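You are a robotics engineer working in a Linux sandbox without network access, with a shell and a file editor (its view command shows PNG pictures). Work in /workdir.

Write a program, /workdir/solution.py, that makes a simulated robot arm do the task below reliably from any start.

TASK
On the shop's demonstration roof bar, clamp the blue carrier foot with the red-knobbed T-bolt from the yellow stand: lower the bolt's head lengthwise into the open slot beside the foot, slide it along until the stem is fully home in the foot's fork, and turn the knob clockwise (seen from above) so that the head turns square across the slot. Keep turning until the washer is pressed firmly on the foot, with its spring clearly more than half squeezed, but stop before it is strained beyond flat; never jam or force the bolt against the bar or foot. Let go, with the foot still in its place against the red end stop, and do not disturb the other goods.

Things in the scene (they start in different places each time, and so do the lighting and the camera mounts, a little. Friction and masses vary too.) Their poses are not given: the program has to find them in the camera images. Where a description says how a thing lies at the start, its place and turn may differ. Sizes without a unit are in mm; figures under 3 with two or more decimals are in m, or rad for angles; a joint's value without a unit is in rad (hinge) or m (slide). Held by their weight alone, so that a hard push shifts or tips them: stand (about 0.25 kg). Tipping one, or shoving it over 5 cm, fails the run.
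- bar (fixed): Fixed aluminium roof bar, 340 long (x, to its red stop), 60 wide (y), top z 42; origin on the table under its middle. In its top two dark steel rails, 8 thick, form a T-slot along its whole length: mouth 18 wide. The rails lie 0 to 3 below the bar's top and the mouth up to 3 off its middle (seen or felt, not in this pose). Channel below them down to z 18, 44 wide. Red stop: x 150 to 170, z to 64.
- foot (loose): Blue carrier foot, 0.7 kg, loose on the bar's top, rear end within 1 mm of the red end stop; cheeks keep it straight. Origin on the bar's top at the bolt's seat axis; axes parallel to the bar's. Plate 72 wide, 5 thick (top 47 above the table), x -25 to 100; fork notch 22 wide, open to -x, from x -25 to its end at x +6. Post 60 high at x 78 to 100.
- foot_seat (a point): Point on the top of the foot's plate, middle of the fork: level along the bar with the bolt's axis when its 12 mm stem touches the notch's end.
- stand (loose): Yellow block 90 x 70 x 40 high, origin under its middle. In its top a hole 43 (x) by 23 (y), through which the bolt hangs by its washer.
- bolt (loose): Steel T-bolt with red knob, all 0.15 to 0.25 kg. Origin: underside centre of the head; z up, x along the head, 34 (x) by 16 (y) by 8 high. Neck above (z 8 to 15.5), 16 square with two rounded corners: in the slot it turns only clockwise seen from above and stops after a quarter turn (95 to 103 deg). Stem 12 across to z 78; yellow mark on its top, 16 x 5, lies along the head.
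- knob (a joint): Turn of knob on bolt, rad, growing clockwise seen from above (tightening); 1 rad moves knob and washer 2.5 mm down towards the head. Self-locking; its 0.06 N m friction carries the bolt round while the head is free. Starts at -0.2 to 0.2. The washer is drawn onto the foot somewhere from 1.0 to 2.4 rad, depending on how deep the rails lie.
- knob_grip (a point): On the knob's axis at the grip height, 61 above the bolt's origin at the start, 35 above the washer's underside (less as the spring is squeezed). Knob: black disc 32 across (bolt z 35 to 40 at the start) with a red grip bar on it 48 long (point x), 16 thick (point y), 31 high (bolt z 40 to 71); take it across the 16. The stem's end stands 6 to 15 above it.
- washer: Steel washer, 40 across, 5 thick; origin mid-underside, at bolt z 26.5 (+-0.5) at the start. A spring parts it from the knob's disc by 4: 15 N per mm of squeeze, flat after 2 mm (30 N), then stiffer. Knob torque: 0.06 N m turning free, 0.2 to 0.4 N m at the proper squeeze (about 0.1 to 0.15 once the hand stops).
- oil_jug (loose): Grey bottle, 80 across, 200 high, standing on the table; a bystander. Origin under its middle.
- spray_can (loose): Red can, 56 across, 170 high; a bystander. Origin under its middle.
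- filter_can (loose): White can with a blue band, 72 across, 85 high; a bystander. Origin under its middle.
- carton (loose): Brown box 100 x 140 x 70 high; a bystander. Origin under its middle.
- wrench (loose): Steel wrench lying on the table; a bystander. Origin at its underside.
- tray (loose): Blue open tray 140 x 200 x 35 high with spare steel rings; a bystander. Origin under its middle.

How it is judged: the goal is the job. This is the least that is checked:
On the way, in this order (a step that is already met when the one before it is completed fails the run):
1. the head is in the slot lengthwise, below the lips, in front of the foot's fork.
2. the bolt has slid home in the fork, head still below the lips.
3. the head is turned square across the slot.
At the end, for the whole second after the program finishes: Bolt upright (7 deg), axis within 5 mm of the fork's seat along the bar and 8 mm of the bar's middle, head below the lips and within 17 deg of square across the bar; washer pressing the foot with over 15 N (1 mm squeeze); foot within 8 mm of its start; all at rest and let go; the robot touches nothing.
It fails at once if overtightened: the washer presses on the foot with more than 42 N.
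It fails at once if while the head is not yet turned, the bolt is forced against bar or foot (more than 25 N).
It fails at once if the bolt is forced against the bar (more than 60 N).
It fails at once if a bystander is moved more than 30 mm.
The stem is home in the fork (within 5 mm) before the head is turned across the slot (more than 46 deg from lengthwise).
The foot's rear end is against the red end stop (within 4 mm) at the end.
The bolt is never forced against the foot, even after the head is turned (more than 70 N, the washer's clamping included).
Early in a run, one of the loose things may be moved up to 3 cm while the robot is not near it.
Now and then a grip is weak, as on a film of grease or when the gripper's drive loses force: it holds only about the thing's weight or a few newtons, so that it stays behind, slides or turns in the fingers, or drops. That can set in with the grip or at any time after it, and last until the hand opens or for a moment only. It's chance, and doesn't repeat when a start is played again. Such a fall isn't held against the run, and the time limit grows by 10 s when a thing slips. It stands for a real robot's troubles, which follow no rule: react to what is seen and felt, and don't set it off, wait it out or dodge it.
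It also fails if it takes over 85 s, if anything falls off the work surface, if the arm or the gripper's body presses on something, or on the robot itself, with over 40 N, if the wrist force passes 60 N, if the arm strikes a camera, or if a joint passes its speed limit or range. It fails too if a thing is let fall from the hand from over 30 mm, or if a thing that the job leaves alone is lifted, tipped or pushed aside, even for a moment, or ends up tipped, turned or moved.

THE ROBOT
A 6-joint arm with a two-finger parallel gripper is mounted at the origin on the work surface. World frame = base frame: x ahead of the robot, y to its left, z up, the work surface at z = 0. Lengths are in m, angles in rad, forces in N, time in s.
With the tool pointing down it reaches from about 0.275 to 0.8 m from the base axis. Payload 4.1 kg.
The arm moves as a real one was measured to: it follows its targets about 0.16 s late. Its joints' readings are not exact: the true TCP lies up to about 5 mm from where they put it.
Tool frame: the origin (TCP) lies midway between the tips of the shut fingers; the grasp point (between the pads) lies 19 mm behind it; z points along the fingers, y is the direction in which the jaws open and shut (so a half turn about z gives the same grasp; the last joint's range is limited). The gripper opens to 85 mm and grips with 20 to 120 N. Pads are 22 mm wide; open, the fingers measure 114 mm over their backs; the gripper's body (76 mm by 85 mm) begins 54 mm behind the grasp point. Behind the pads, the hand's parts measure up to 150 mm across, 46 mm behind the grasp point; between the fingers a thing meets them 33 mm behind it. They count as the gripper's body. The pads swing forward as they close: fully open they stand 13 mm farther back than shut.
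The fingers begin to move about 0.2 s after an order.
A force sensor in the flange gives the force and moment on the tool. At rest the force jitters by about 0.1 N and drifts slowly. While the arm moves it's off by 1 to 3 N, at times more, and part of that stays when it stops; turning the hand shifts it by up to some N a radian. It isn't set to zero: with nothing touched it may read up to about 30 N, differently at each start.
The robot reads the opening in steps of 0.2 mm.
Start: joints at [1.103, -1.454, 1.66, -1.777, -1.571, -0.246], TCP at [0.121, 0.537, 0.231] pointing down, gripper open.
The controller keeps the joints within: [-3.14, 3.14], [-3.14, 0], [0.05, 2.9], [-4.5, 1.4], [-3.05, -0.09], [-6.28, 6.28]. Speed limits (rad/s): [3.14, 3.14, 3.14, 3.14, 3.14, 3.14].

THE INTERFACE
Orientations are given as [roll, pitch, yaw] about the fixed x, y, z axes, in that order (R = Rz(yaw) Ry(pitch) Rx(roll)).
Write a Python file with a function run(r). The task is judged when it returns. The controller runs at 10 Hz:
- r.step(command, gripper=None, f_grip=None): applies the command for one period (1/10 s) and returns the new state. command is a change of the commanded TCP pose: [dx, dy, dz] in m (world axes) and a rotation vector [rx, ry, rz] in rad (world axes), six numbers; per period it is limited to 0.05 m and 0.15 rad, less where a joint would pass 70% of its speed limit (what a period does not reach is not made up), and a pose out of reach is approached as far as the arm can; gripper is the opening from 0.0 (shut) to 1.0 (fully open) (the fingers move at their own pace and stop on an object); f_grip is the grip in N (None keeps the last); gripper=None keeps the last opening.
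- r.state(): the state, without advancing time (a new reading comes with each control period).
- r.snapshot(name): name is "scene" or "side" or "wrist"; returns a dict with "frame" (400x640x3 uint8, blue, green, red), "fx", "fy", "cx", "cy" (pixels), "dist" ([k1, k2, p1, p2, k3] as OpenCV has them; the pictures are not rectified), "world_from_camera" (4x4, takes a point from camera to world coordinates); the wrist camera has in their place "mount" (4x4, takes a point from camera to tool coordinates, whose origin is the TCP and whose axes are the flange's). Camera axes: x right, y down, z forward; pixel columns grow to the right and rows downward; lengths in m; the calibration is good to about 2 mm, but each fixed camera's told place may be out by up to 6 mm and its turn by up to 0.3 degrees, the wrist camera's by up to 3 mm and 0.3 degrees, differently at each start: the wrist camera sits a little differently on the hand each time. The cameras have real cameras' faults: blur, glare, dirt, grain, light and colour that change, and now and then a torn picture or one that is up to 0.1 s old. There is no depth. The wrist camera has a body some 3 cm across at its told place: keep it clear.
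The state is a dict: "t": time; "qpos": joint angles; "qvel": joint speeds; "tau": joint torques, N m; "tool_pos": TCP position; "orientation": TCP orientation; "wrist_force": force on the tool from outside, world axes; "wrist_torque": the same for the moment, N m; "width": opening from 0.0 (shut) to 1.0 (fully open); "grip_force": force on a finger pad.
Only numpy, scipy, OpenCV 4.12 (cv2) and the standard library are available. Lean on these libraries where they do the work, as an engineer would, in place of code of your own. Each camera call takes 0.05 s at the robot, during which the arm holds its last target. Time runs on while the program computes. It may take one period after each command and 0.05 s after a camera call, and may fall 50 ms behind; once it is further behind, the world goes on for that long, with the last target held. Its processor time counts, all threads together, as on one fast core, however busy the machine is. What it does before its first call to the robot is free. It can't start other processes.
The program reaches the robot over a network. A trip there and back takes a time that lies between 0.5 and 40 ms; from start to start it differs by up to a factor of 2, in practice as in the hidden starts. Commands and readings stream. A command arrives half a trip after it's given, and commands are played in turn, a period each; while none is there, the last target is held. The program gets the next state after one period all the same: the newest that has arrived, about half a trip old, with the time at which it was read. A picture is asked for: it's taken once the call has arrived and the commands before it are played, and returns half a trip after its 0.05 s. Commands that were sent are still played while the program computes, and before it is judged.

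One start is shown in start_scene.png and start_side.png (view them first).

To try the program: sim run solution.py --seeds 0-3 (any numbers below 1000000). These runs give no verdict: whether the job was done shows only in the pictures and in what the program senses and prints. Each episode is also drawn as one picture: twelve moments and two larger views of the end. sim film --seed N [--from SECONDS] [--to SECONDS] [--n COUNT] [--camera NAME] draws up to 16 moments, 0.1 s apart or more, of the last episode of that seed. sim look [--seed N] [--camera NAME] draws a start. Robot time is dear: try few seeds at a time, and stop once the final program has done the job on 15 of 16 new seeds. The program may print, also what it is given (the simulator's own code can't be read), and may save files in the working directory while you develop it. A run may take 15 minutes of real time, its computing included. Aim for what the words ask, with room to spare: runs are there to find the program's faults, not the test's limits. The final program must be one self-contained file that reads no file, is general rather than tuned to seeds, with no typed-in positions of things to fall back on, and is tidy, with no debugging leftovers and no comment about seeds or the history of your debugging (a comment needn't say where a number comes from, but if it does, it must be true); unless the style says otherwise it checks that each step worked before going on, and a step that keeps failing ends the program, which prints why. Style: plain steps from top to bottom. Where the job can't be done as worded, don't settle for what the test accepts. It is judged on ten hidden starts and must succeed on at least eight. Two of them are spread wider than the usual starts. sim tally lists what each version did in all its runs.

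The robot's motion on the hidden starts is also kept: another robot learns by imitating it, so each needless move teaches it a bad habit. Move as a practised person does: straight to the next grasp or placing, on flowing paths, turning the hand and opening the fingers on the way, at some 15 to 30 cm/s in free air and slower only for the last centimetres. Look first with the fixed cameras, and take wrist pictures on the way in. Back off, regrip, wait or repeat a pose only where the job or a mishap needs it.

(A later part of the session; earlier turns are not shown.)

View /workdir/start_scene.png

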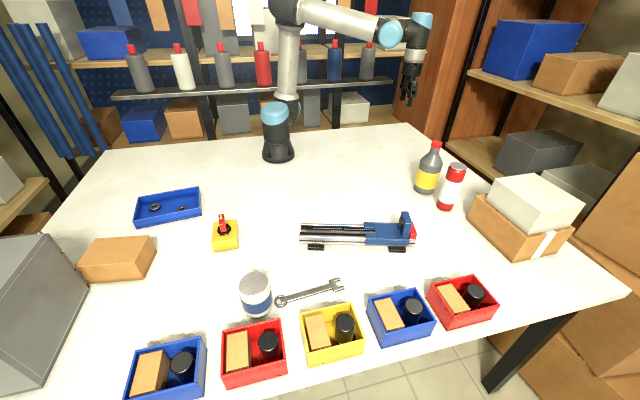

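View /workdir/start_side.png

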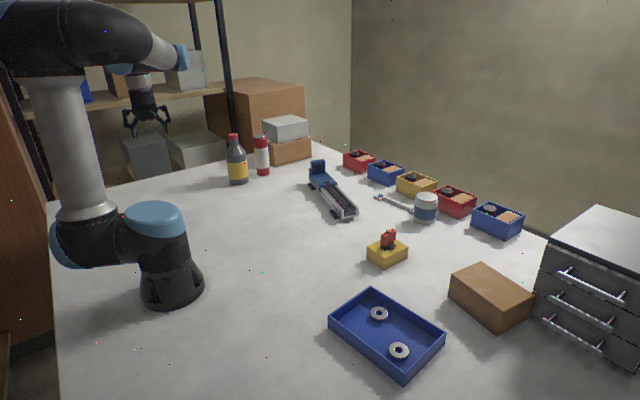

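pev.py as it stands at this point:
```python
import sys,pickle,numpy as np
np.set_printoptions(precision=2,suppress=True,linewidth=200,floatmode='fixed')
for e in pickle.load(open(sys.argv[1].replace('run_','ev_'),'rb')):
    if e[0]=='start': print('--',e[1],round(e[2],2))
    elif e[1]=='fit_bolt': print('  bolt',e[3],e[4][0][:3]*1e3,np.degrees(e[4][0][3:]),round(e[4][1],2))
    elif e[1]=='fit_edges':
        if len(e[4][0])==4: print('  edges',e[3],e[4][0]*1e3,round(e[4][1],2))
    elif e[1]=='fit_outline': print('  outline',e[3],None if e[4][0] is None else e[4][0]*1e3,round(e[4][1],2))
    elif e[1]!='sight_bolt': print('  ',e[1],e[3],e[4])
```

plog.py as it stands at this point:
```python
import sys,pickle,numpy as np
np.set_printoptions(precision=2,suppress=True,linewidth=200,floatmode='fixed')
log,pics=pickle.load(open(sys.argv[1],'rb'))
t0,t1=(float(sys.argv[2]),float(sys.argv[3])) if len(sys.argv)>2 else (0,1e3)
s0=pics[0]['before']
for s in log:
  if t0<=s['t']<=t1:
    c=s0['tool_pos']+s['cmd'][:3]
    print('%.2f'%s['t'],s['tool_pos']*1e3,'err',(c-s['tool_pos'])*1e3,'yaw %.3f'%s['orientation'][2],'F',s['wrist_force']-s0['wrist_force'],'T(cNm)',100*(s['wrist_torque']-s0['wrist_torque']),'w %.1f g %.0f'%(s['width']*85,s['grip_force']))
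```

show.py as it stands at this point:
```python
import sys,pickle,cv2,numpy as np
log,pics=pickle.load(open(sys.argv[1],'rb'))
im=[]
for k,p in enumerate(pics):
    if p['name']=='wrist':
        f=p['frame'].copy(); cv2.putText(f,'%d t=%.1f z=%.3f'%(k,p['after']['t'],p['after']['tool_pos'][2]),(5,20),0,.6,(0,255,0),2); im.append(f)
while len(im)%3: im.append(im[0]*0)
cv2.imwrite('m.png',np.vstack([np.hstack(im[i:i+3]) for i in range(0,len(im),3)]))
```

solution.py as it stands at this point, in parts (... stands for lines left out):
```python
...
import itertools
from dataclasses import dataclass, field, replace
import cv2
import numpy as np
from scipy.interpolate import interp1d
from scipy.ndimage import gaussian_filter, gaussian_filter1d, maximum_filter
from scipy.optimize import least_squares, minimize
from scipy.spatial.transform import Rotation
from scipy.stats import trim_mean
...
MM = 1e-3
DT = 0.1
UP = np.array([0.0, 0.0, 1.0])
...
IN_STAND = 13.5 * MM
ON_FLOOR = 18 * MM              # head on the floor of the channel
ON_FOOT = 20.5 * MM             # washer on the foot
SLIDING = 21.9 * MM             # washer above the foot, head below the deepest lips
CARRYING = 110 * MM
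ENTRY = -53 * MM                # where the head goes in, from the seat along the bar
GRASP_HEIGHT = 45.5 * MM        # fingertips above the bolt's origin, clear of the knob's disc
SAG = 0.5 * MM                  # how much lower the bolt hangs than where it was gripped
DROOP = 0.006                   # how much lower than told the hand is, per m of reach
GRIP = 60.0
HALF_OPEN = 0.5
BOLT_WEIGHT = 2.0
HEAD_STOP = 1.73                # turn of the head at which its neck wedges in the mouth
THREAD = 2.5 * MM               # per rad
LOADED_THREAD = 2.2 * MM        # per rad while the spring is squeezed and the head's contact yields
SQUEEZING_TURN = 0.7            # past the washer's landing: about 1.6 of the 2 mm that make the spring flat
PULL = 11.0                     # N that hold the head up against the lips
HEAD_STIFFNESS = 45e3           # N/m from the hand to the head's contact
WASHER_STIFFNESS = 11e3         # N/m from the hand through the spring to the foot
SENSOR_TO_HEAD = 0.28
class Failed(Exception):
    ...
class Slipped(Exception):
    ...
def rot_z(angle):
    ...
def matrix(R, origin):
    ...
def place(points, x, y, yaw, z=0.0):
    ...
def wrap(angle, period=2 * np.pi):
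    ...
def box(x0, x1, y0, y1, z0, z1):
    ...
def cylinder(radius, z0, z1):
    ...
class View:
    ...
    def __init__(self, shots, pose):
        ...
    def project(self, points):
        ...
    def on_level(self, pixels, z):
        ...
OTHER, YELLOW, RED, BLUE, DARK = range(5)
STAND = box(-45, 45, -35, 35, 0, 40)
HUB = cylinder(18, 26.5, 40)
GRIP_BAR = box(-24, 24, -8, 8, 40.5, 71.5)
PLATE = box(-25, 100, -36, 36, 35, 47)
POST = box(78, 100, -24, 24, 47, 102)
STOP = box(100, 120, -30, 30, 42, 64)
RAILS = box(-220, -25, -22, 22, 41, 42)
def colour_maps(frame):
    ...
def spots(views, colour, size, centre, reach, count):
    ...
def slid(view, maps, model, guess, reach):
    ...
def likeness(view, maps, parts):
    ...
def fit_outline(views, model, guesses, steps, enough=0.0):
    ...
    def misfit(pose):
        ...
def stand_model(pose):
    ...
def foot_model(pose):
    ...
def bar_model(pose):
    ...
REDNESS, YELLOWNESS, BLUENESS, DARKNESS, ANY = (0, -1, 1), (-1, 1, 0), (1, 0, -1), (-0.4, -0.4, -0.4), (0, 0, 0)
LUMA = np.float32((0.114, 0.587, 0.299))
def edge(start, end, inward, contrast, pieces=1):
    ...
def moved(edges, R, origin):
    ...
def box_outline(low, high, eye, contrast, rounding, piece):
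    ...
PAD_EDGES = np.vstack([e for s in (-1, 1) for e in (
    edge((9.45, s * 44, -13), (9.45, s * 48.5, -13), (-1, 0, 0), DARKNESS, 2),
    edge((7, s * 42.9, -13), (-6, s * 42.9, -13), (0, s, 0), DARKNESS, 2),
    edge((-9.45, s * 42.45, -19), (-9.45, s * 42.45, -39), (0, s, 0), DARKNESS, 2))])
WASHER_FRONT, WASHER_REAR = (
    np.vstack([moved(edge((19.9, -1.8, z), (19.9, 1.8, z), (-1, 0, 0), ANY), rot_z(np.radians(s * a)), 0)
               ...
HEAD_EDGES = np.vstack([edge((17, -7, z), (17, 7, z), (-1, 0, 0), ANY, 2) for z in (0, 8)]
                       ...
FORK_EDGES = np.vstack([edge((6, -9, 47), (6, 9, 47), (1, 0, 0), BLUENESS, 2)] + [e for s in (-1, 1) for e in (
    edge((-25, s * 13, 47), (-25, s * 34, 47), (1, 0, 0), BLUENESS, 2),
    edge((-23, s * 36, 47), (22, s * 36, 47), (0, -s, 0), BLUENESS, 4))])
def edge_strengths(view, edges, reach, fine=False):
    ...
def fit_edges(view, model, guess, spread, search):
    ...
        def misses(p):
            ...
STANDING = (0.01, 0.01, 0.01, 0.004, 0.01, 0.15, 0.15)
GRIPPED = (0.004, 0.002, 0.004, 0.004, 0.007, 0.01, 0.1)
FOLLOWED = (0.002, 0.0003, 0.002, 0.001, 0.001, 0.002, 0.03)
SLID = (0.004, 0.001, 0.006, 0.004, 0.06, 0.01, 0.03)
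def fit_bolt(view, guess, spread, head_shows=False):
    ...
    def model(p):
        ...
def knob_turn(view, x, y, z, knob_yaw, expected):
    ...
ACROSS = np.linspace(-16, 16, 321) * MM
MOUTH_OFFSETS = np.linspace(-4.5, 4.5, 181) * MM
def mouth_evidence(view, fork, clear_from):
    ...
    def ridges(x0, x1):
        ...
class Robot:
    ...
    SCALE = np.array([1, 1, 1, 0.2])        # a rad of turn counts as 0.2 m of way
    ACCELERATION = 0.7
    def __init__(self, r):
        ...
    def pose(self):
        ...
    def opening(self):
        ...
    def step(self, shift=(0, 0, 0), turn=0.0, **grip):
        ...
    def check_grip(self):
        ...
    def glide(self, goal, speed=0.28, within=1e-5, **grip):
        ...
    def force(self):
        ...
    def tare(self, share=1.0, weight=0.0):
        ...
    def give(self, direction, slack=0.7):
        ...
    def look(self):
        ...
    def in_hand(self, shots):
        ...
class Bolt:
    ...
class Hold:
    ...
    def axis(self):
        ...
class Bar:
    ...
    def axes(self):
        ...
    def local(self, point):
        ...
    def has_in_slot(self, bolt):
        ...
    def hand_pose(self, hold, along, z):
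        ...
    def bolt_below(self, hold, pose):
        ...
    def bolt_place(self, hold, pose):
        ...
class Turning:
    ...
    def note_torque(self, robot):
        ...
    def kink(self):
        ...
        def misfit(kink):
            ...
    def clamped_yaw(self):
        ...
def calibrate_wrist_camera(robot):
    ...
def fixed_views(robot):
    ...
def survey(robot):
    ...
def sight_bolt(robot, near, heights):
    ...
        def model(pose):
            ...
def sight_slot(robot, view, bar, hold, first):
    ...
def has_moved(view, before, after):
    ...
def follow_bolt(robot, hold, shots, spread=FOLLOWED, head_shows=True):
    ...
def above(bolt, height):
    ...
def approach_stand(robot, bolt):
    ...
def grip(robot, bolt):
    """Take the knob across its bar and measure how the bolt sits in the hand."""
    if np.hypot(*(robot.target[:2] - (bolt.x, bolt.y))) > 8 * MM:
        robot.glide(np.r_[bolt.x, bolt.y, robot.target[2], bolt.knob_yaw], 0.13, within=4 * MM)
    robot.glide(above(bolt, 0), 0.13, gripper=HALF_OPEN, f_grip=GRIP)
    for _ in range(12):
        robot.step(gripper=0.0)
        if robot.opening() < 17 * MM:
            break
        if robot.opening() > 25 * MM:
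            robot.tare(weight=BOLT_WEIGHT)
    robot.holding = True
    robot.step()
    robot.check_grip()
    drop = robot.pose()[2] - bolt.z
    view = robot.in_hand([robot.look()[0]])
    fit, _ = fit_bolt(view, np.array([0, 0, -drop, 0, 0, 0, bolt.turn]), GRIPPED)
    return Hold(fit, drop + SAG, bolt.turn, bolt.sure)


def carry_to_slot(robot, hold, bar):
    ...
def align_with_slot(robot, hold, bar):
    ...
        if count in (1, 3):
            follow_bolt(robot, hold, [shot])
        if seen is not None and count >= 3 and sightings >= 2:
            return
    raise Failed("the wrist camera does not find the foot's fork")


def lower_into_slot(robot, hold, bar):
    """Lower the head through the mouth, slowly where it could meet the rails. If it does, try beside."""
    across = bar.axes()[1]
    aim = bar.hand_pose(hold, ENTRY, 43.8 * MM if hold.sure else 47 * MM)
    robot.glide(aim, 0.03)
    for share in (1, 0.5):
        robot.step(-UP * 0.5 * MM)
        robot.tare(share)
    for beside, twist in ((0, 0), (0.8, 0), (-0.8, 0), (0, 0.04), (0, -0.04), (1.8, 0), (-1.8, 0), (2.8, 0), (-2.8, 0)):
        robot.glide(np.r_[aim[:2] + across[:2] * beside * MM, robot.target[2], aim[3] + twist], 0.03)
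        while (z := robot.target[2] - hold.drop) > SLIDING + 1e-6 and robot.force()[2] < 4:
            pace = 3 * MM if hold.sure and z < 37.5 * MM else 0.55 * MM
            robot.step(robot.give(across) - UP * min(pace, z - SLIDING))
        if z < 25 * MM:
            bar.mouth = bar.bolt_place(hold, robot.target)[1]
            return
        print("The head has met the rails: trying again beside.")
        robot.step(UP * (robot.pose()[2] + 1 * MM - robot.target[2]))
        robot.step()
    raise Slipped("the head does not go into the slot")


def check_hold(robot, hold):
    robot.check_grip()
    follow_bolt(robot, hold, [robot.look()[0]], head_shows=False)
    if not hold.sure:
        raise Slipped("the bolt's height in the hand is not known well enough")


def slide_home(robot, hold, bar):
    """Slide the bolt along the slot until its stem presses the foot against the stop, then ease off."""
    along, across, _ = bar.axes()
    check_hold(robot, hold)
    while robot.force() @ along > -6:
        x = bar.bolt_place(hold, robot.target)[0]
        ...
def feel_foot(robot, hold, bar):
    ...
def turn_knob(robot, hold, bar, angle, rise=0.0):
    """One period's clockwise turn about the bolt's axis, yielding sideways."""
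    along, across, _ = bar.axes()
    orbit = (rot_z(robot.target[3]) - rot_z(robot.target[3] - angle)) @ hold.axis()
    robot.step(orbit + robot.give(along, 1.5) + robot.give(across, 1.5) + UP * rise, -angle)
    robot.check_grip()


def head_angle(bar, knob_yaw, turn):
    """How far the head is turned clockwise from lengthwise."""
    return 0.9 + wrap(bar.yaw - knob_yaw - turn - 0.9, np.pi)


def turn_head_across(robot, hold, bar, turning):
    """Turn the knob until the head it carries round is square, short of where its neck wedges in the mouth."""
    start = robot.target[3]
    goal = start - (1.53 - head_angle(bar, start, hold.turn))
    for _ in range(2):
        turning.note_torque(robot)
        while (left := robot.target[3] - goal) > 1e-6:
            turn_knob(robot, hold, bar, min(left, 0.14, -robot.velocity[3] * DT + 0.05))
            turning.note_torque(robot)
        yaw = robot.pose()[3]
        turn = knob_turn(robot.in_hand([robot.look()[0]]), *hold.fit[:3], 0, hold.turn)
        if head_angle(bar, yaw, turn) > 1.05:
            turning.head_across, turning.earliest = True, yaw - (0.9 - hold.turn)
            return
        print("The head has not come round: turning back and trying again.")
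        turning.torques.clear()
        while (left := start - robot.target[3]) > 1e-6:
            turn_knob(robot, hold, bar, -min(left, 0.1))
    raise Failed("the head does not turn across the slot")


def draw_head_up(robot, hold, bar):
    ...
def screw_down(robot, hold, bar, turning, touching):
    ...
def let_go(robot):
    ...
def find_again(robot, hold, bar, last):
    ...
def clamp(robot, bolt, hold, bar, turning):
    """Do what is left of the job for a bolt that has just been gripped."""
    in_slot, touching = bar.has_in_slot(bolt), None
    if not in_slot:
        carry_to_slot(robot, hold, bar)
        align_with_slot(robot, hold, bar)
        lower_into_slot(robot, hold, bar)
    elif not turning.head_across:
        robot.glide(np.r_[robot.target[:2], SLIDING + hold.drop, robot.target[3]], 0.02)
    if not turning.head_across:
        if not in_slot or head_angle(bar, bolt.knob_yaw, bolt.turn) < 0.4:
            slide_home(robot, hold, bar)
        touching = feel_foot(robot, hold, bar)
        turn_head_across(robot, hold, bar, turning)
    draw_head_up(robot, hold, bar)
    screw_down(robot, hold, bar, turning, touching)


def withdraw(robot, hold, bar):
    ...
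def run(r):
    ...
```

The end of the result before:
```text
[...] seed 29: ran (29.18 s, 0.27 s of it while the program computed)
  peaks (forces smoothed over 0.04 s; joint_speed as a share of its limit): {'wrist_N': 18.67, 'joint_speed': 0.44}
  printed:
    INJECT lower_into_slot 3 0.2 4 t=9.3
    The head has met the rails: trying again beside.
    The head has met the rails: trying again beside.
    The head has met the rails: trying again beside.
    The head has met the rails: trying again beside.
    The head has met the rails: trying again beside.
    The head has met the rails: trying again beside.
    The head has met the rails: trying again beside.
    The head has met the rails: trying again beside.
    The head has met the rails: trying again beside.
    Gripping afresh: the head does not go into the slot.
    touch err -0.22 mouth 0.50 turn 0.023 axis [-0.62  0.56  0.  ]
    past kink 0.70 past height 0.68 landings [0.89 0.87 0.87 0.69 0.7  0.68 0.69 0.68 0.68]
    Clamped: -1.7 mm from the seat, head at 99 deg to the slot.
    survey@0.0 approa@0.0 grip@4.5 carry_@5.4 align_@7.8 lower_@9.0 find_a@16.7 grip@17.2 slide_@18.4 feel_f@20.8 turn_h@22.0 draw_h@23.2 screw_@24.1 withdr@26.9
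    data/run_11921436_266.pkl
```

```bash
cd /workdir && sim film --seed 27 --from 6.5 --to 10.5 --n 8; sim film --seed 28 --from 7.8 --to 12 --n 8; python3 pev.py data/run_11602175_203.pkl | sed -n '/find_a/,$p' | head -24; python3 plog.py data/run_11921436_266.pkl 9.0 12 | cut -c1-140; python3 show.py data/run_11602175_203.pkl; python3 -c "
import cv2;m=cv2.imread('m.png');cv2.imwrite('m.png',m[1200:2400])"
```

View /workdir/m.png

```text
picture: /workdir/pics/part_0_27.png
picture: /workdir/pics/part_1_28.png
-- find_again 8.47
  outline 12 [674.87 136.36 874.49] 0.71
   knob_turn 12 0.23469013394327246
  bolt 12 [673.85 134.85  14.59] [ 0.29  0.36 49.53 10.78] 0.88
  outline 12 [673.87 145.88 903.11] 0.63
   knob_turn 12 0.2092644525626576
  bolt 12 [674.79 138.03  19.36] [ 0.08 -0.42 50.02 10.14] 0.76
-- grip 9.37
  bolt 13 [  1.34  -0.72 -44.48] [-0.33 -0.08  1.25 11.80] 0.95
-- feel_foot 11.56
-- find_again 12.86
  outline 14 [674.03 135.00 844.40] 0.57
   knob_turn 14 0.24986683276026805
  bolt 14 [674.91 135.75  19.42] [-0.71 -0.01 50.12 11.93] 0.88
  outline 14 [679.43 144.67 877.47] 0.46
   knob_turn 14 0.21702916097141195
  bolt 14 [674.96 135.69  19.90] [-0.79  0.18 50.26 11.75] 0.91
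-- grip 13.36
  bolt 15 [ -0.48  -1.05 -44.57] [-0.55  0.08  1.02 11.90] 1.0
-- feel_foot 14.47
-- find_again 15.77
  outline 16 [674.67 134.94 875.66] 0.57
   knob_turn 16 0.24418882718642781
  bolt 16 [674.01 133.96  17.34] [-0.32  0.42 50.80 12.89] 0.94
9.01 [525.46 206.35  97.92] err [ 0.04  0.59 -4.66] yaw 1.693 F [-1.55  0.55 -1.80] T(cNm) [-0.77 -2.27 -1.83] w 15.0 g 60
9.17 [525.37 206.81  93.82] err [ 0.05  0.01 -3.54] yaw 1.695 F [-2.39  1.75 -1.32] T(cNm) [-1.49 -3.34 -2.34] w 15.0 g 60
9.27 [525.31 206.82  91.66] err [ 0.10 -0.01 -1.59] yaw 1.695 F [-1.64  2.50 -1.54] T(cNm) [-4.29 -4.64 -2.13] w 15.0 g 60
9.37 [525.27 206.80  90.41] err [ 0.14  0.02 -0.85] yaw 1.695 F [-2.31  2.76 -1.68] T(cNm) [-2.83 -4.03 -2.03] w 15.0 g 60
9.47 [525.28 206.80  89.73] err [ 0.13  0.02 -0.67] yaw 1.694 F [-2.55  2.27 -1.24] T(cNm) [-1.73 -4.34 -2.02] w 15.0 g 60
9.57 [525.40 206.81  89.32] err [ 0.01  0.00 -0.80] yaw 1.694 F [-2.75  2.34  0.60] T(cNm) [-3.36 -2.17 -3.80] w 17.0 g 60
9.67 [525.40 206.82  88.80] err [ 0.01 -0.01 -0.84] yaw 1.694 F [-2.55  1.78  0.62] T(cNm) [-3.89 -0.15 -1.27] w 17.0 g 60
9.77 [525.39 206.81  88.25] err [ 0.02 -0.00 -0.84] yaw 1.694 F [-2.88  2.42  0.81] T(cNm) [-5.02  4.51 -0.49] w 17.0 g 60
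9.87 [525.39 206.81  87.71] err [ 0.01 -0.00 -0.84] yaw 1.694 F [-2.29  2.67  1.11] T(cNm) [-4.28  1.58 -3.41] w 17.0 g 60
9.97 [525.75 206.86  87.73] err [-0.34 -0.05 -1.42] yaw 1.694 F [-4.23  1.75 11.48] T(cNm) [-18.39  66.90  -4.47] w 13.2 g 60
10.07 [525.87 206.88  87.74] err [-0.46 -0.07  0.99] yaw 1.694 F [-4.33  1.84 11.54] T(cNm) [-17.09  66.98  -4.50] w 13.2 g 58
10.17 [525.46 206.82  88.05] err [-0.05 -0.01  0.68] yaw 1.694 F [-1.86  2.54 -1.11] T(cNm) [-6.98  3.59 -3.46] w 13.2 g 58
10.27 [525.24 206.79  88.31] err [-0.62 -0.08  0.42] yaw 1.694 F [-1.71  2.62 -1.20] T(cNm) [-2.53 -3.89 -3.64] w 13.2 g 58
10.37 [524.89 206.75  88.45] err [-0.28 -0.04 -0.27] yaw 1.694 F [-1.25  2.38 -1.61] T(cNm) [  2.29 -27.76  -1.98] w 13.2 g 58
10.47 [524.76 206.73  88.28] err [-0.14 -0.01 -0.65] yaw 1.694 F [-0.30  2.29 -0.24] T(cNm) [  3.34 -37.26  -3.61] w 13.2 g 58
10.57 [524.73 206.73  87.89] err [-0.09 -0.01 -0.81] yaw 1.694 F [-1.23  2.08  3.33] T(cNm) [  5.39 -14.60  -2.51] w 13.2 g 59
10.67 [524.87 206.76  87.88] err [-0.23 -0.04  1.01] yaw 1.694 F [-1.51  1.73  3.86] T(cNm) [ 1.08 -7.85 -4.65] w 13.2 g 59
10.77 [524.63 206.71  88.18] err [-0.00  0.01  0.71] yaw 1.694 F [-0.87  1.80 -1.55] T(cNm) [  4.03 -39.56  -1.63] w 13.2 g 58
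10.87 [524.74 206.73  88.55] err [1.46 0.19 0.35] yaw 1.694 F [-0.97  1.88 -2.08] T(cNm) [  1.32 -27.36  -4.36] w 13.2 g 58
10.97 [525.45 206.82  88.64] err [ 0.76  0.10 -0.29] yaw 1.694 F [-2.12  1.61 -1.34] T(cNm) [ 0.02 -3.94 -2.65] w 13.2 g 58
11.07 [525.87 206.87  88.34] err [ 0.34  0.05 -0.55] yaw 1.694 F [-1.68  1.66 -1.66] T(cNm) [-1.98 -5.05 -3.23] w 13.2 g 58
11.17 [526.08 206.90  87.96] err [ 0.13  0.01 -0.72] yaw 1.694 F [-2.36  1.66  2.80] T(cNm) [-4.20 16.44 -4.14] w 13.2 g 59
11.27 [526.28 206.93  87.94] err [-0.07 -0.02  1.02] yaw 1.694 F [-2.34  1.07  3.43] T(cNm) [-7.23 30.16 -2.51] w 13.2 g 59
11.37 [526.09 206.90  88.24] err [0.11 0.01 0.72] yaw 1.694 F [-1.29  1.33 -1.43] T(cNm) [-2.26 -2.54 -2.22] w 13.2 g 58
11.47 [526.07 206.89  88.60] err [-0.16 -0.02  0.36] yaw 1.696 F [-0.92  1.21 -1.70] T(cNm) [-3.12 -4.64 -3.39] w 13.2 g 58
11.57 [525.89 206.87  88.72] err [-0.28 -0.04  0.24] yaw 1.704 F [-2.02  1.18 -1.77] T(cNm) [-2.77 -4.08 -1.93] w 13.2 g 58
11.67 [525.64 206.84  88.76] err [-0.23 -0.03  0.20] yaw 1.717 F [-2.01  2.04 -1.92] T(cNm) [-2.07 -5.34 -3.67] w 13.2 g 58
11.77 [525.43 206.82  88.74] err [-0.02 -0.01 -0.33] yaw 1.727 F [-1.97  2.26 -1.70] T(cNm) [-2.01 -2.75 -3.84] w 13.2 g 58
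11.87 [525.35 206.81  88.44] err [ 0.06  0.01 -0.58] yaw 1.732 F [-2.45  2.12 -1.98] T(cNm) [-3.65 -8.36 -2.33] w 13.2 g 58
11.97 [525.32 206.80  87.97] err [ 0.08  0.01 -0.67] yaw 1.734 F [-2.71  2.80  0.84] T(cNm) [-1.87 10.11 -3.45] w 13.2 g 59
```

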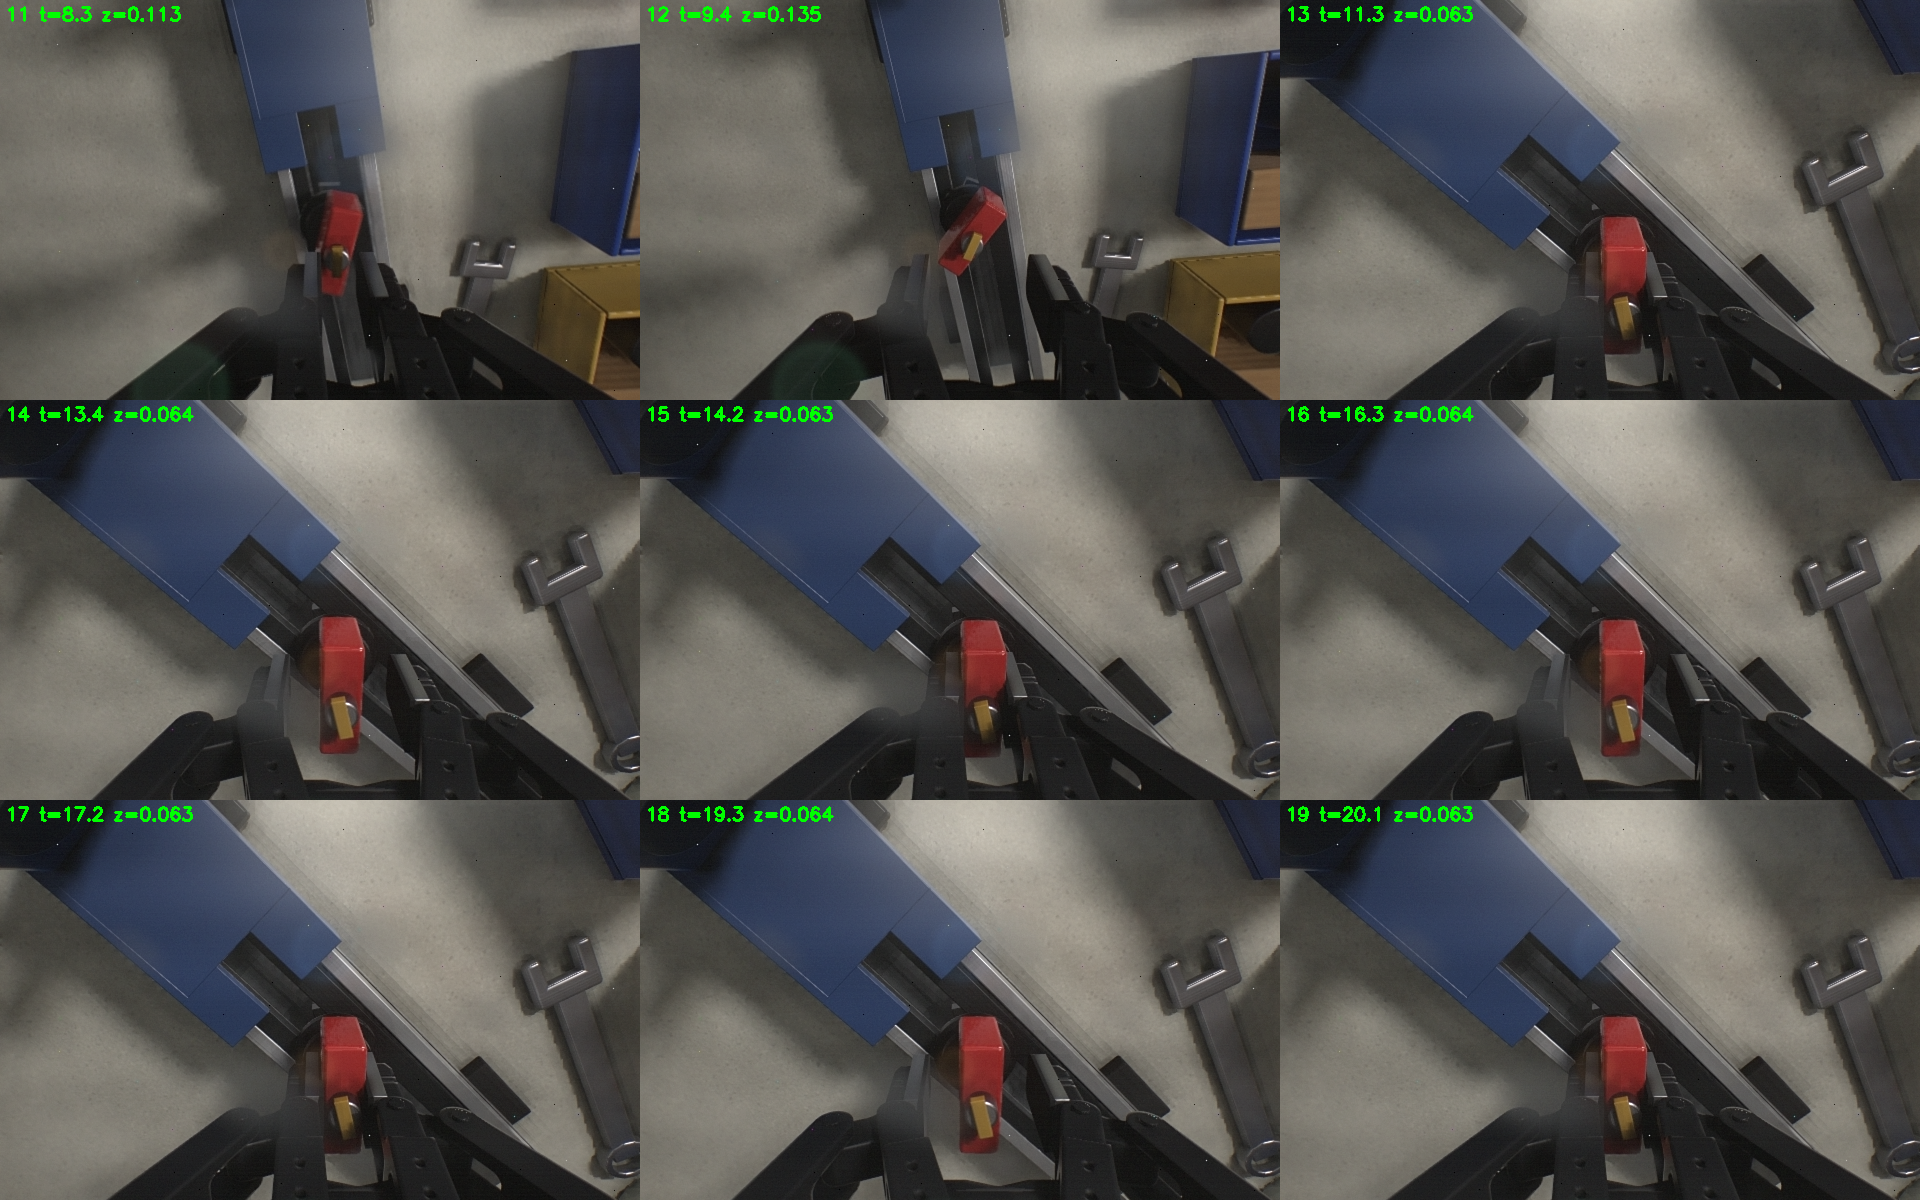

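```bash
cd /workdir && python3 - <<'E'
s=open('solution.py').read()
def rep(a,b):
    global s
    assert s.count(a)==1,(s.count(a),a); s=s.replace(a,b)
ch='''def check_hold(robot, hold):
    robot.check_grip()
    follow_bolt(robot, hold, [robot.look()[0]], head_shows=False)
    if not hold.sure:
        raise Slipped("the bolt's height in the hand is not known well enough")


'''
rep(ch,'')
rep("def lower_into_slot",ch.replace("hold):\n    robot.check",'hold):\n    """Make sure that the bolt is still where the hand took it."""\n    robot.check')+"def lower_into_slot")
rep('''        robot.step(UP * (robot.pose()[2] + 1 * MM - robot.target[2]))
        robot.step()
''','''        robot.step(UP * (robot.pose()[2] + 1 * MM - robot.target[2]))
        robot.step()
        if hold.sure:
            check_hold(robot, hold)
''')
rep('''def head_angle(''','''def turn_back(robot, hold, bar, yaw):
    while abs(left := yaw - robot.target[3]) > 1e-6:
        turn_knob(robot, hold, bar, -np.clip(left, -0.1, 0.1))


def head_angle(''')
rep('''        while (left := start - robot.target[3]) > 1e-6:
            turn_knob(robot, hold, bar, -min(left, 0.1))
''','''        turn_back(robot, hold, bar, start)
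''')
a=s.index("    in_slot, touching = bar.has_in_slot"); b=s.index("        touching = feel_foot")
s=s[:a]+'''    if not bar.has_in_slot(bolt):
        carry_to_slot(robot, hold, bar)
        align_with_slot(robot, hold, bar)
        lower_into_slot(robot, hold, bar)
        slide_home(robot, hold, bar)
    elif not turning.head_across:
        robot.glide(np.r_[robot.target[:2], SLIDING + hold.drop, robot.target[3]], 0.02)
        angle = head_angle(bar, bolt.knob_yaw, bolt.turn)
        if angle < 0.4 or bar.local((bolt.x, bolt.y, 0))[0] < -4 * MM:
            turn_back(robot, hold, bar, bolt.knob_yaw + angle)
            slide_home(robot, hold, bar)
    touching = None
    if not turning.head_across:
'''+s[b:]
open('solution.py','w').write(s)
E
```

View /workdir/pics/part_0_27.png

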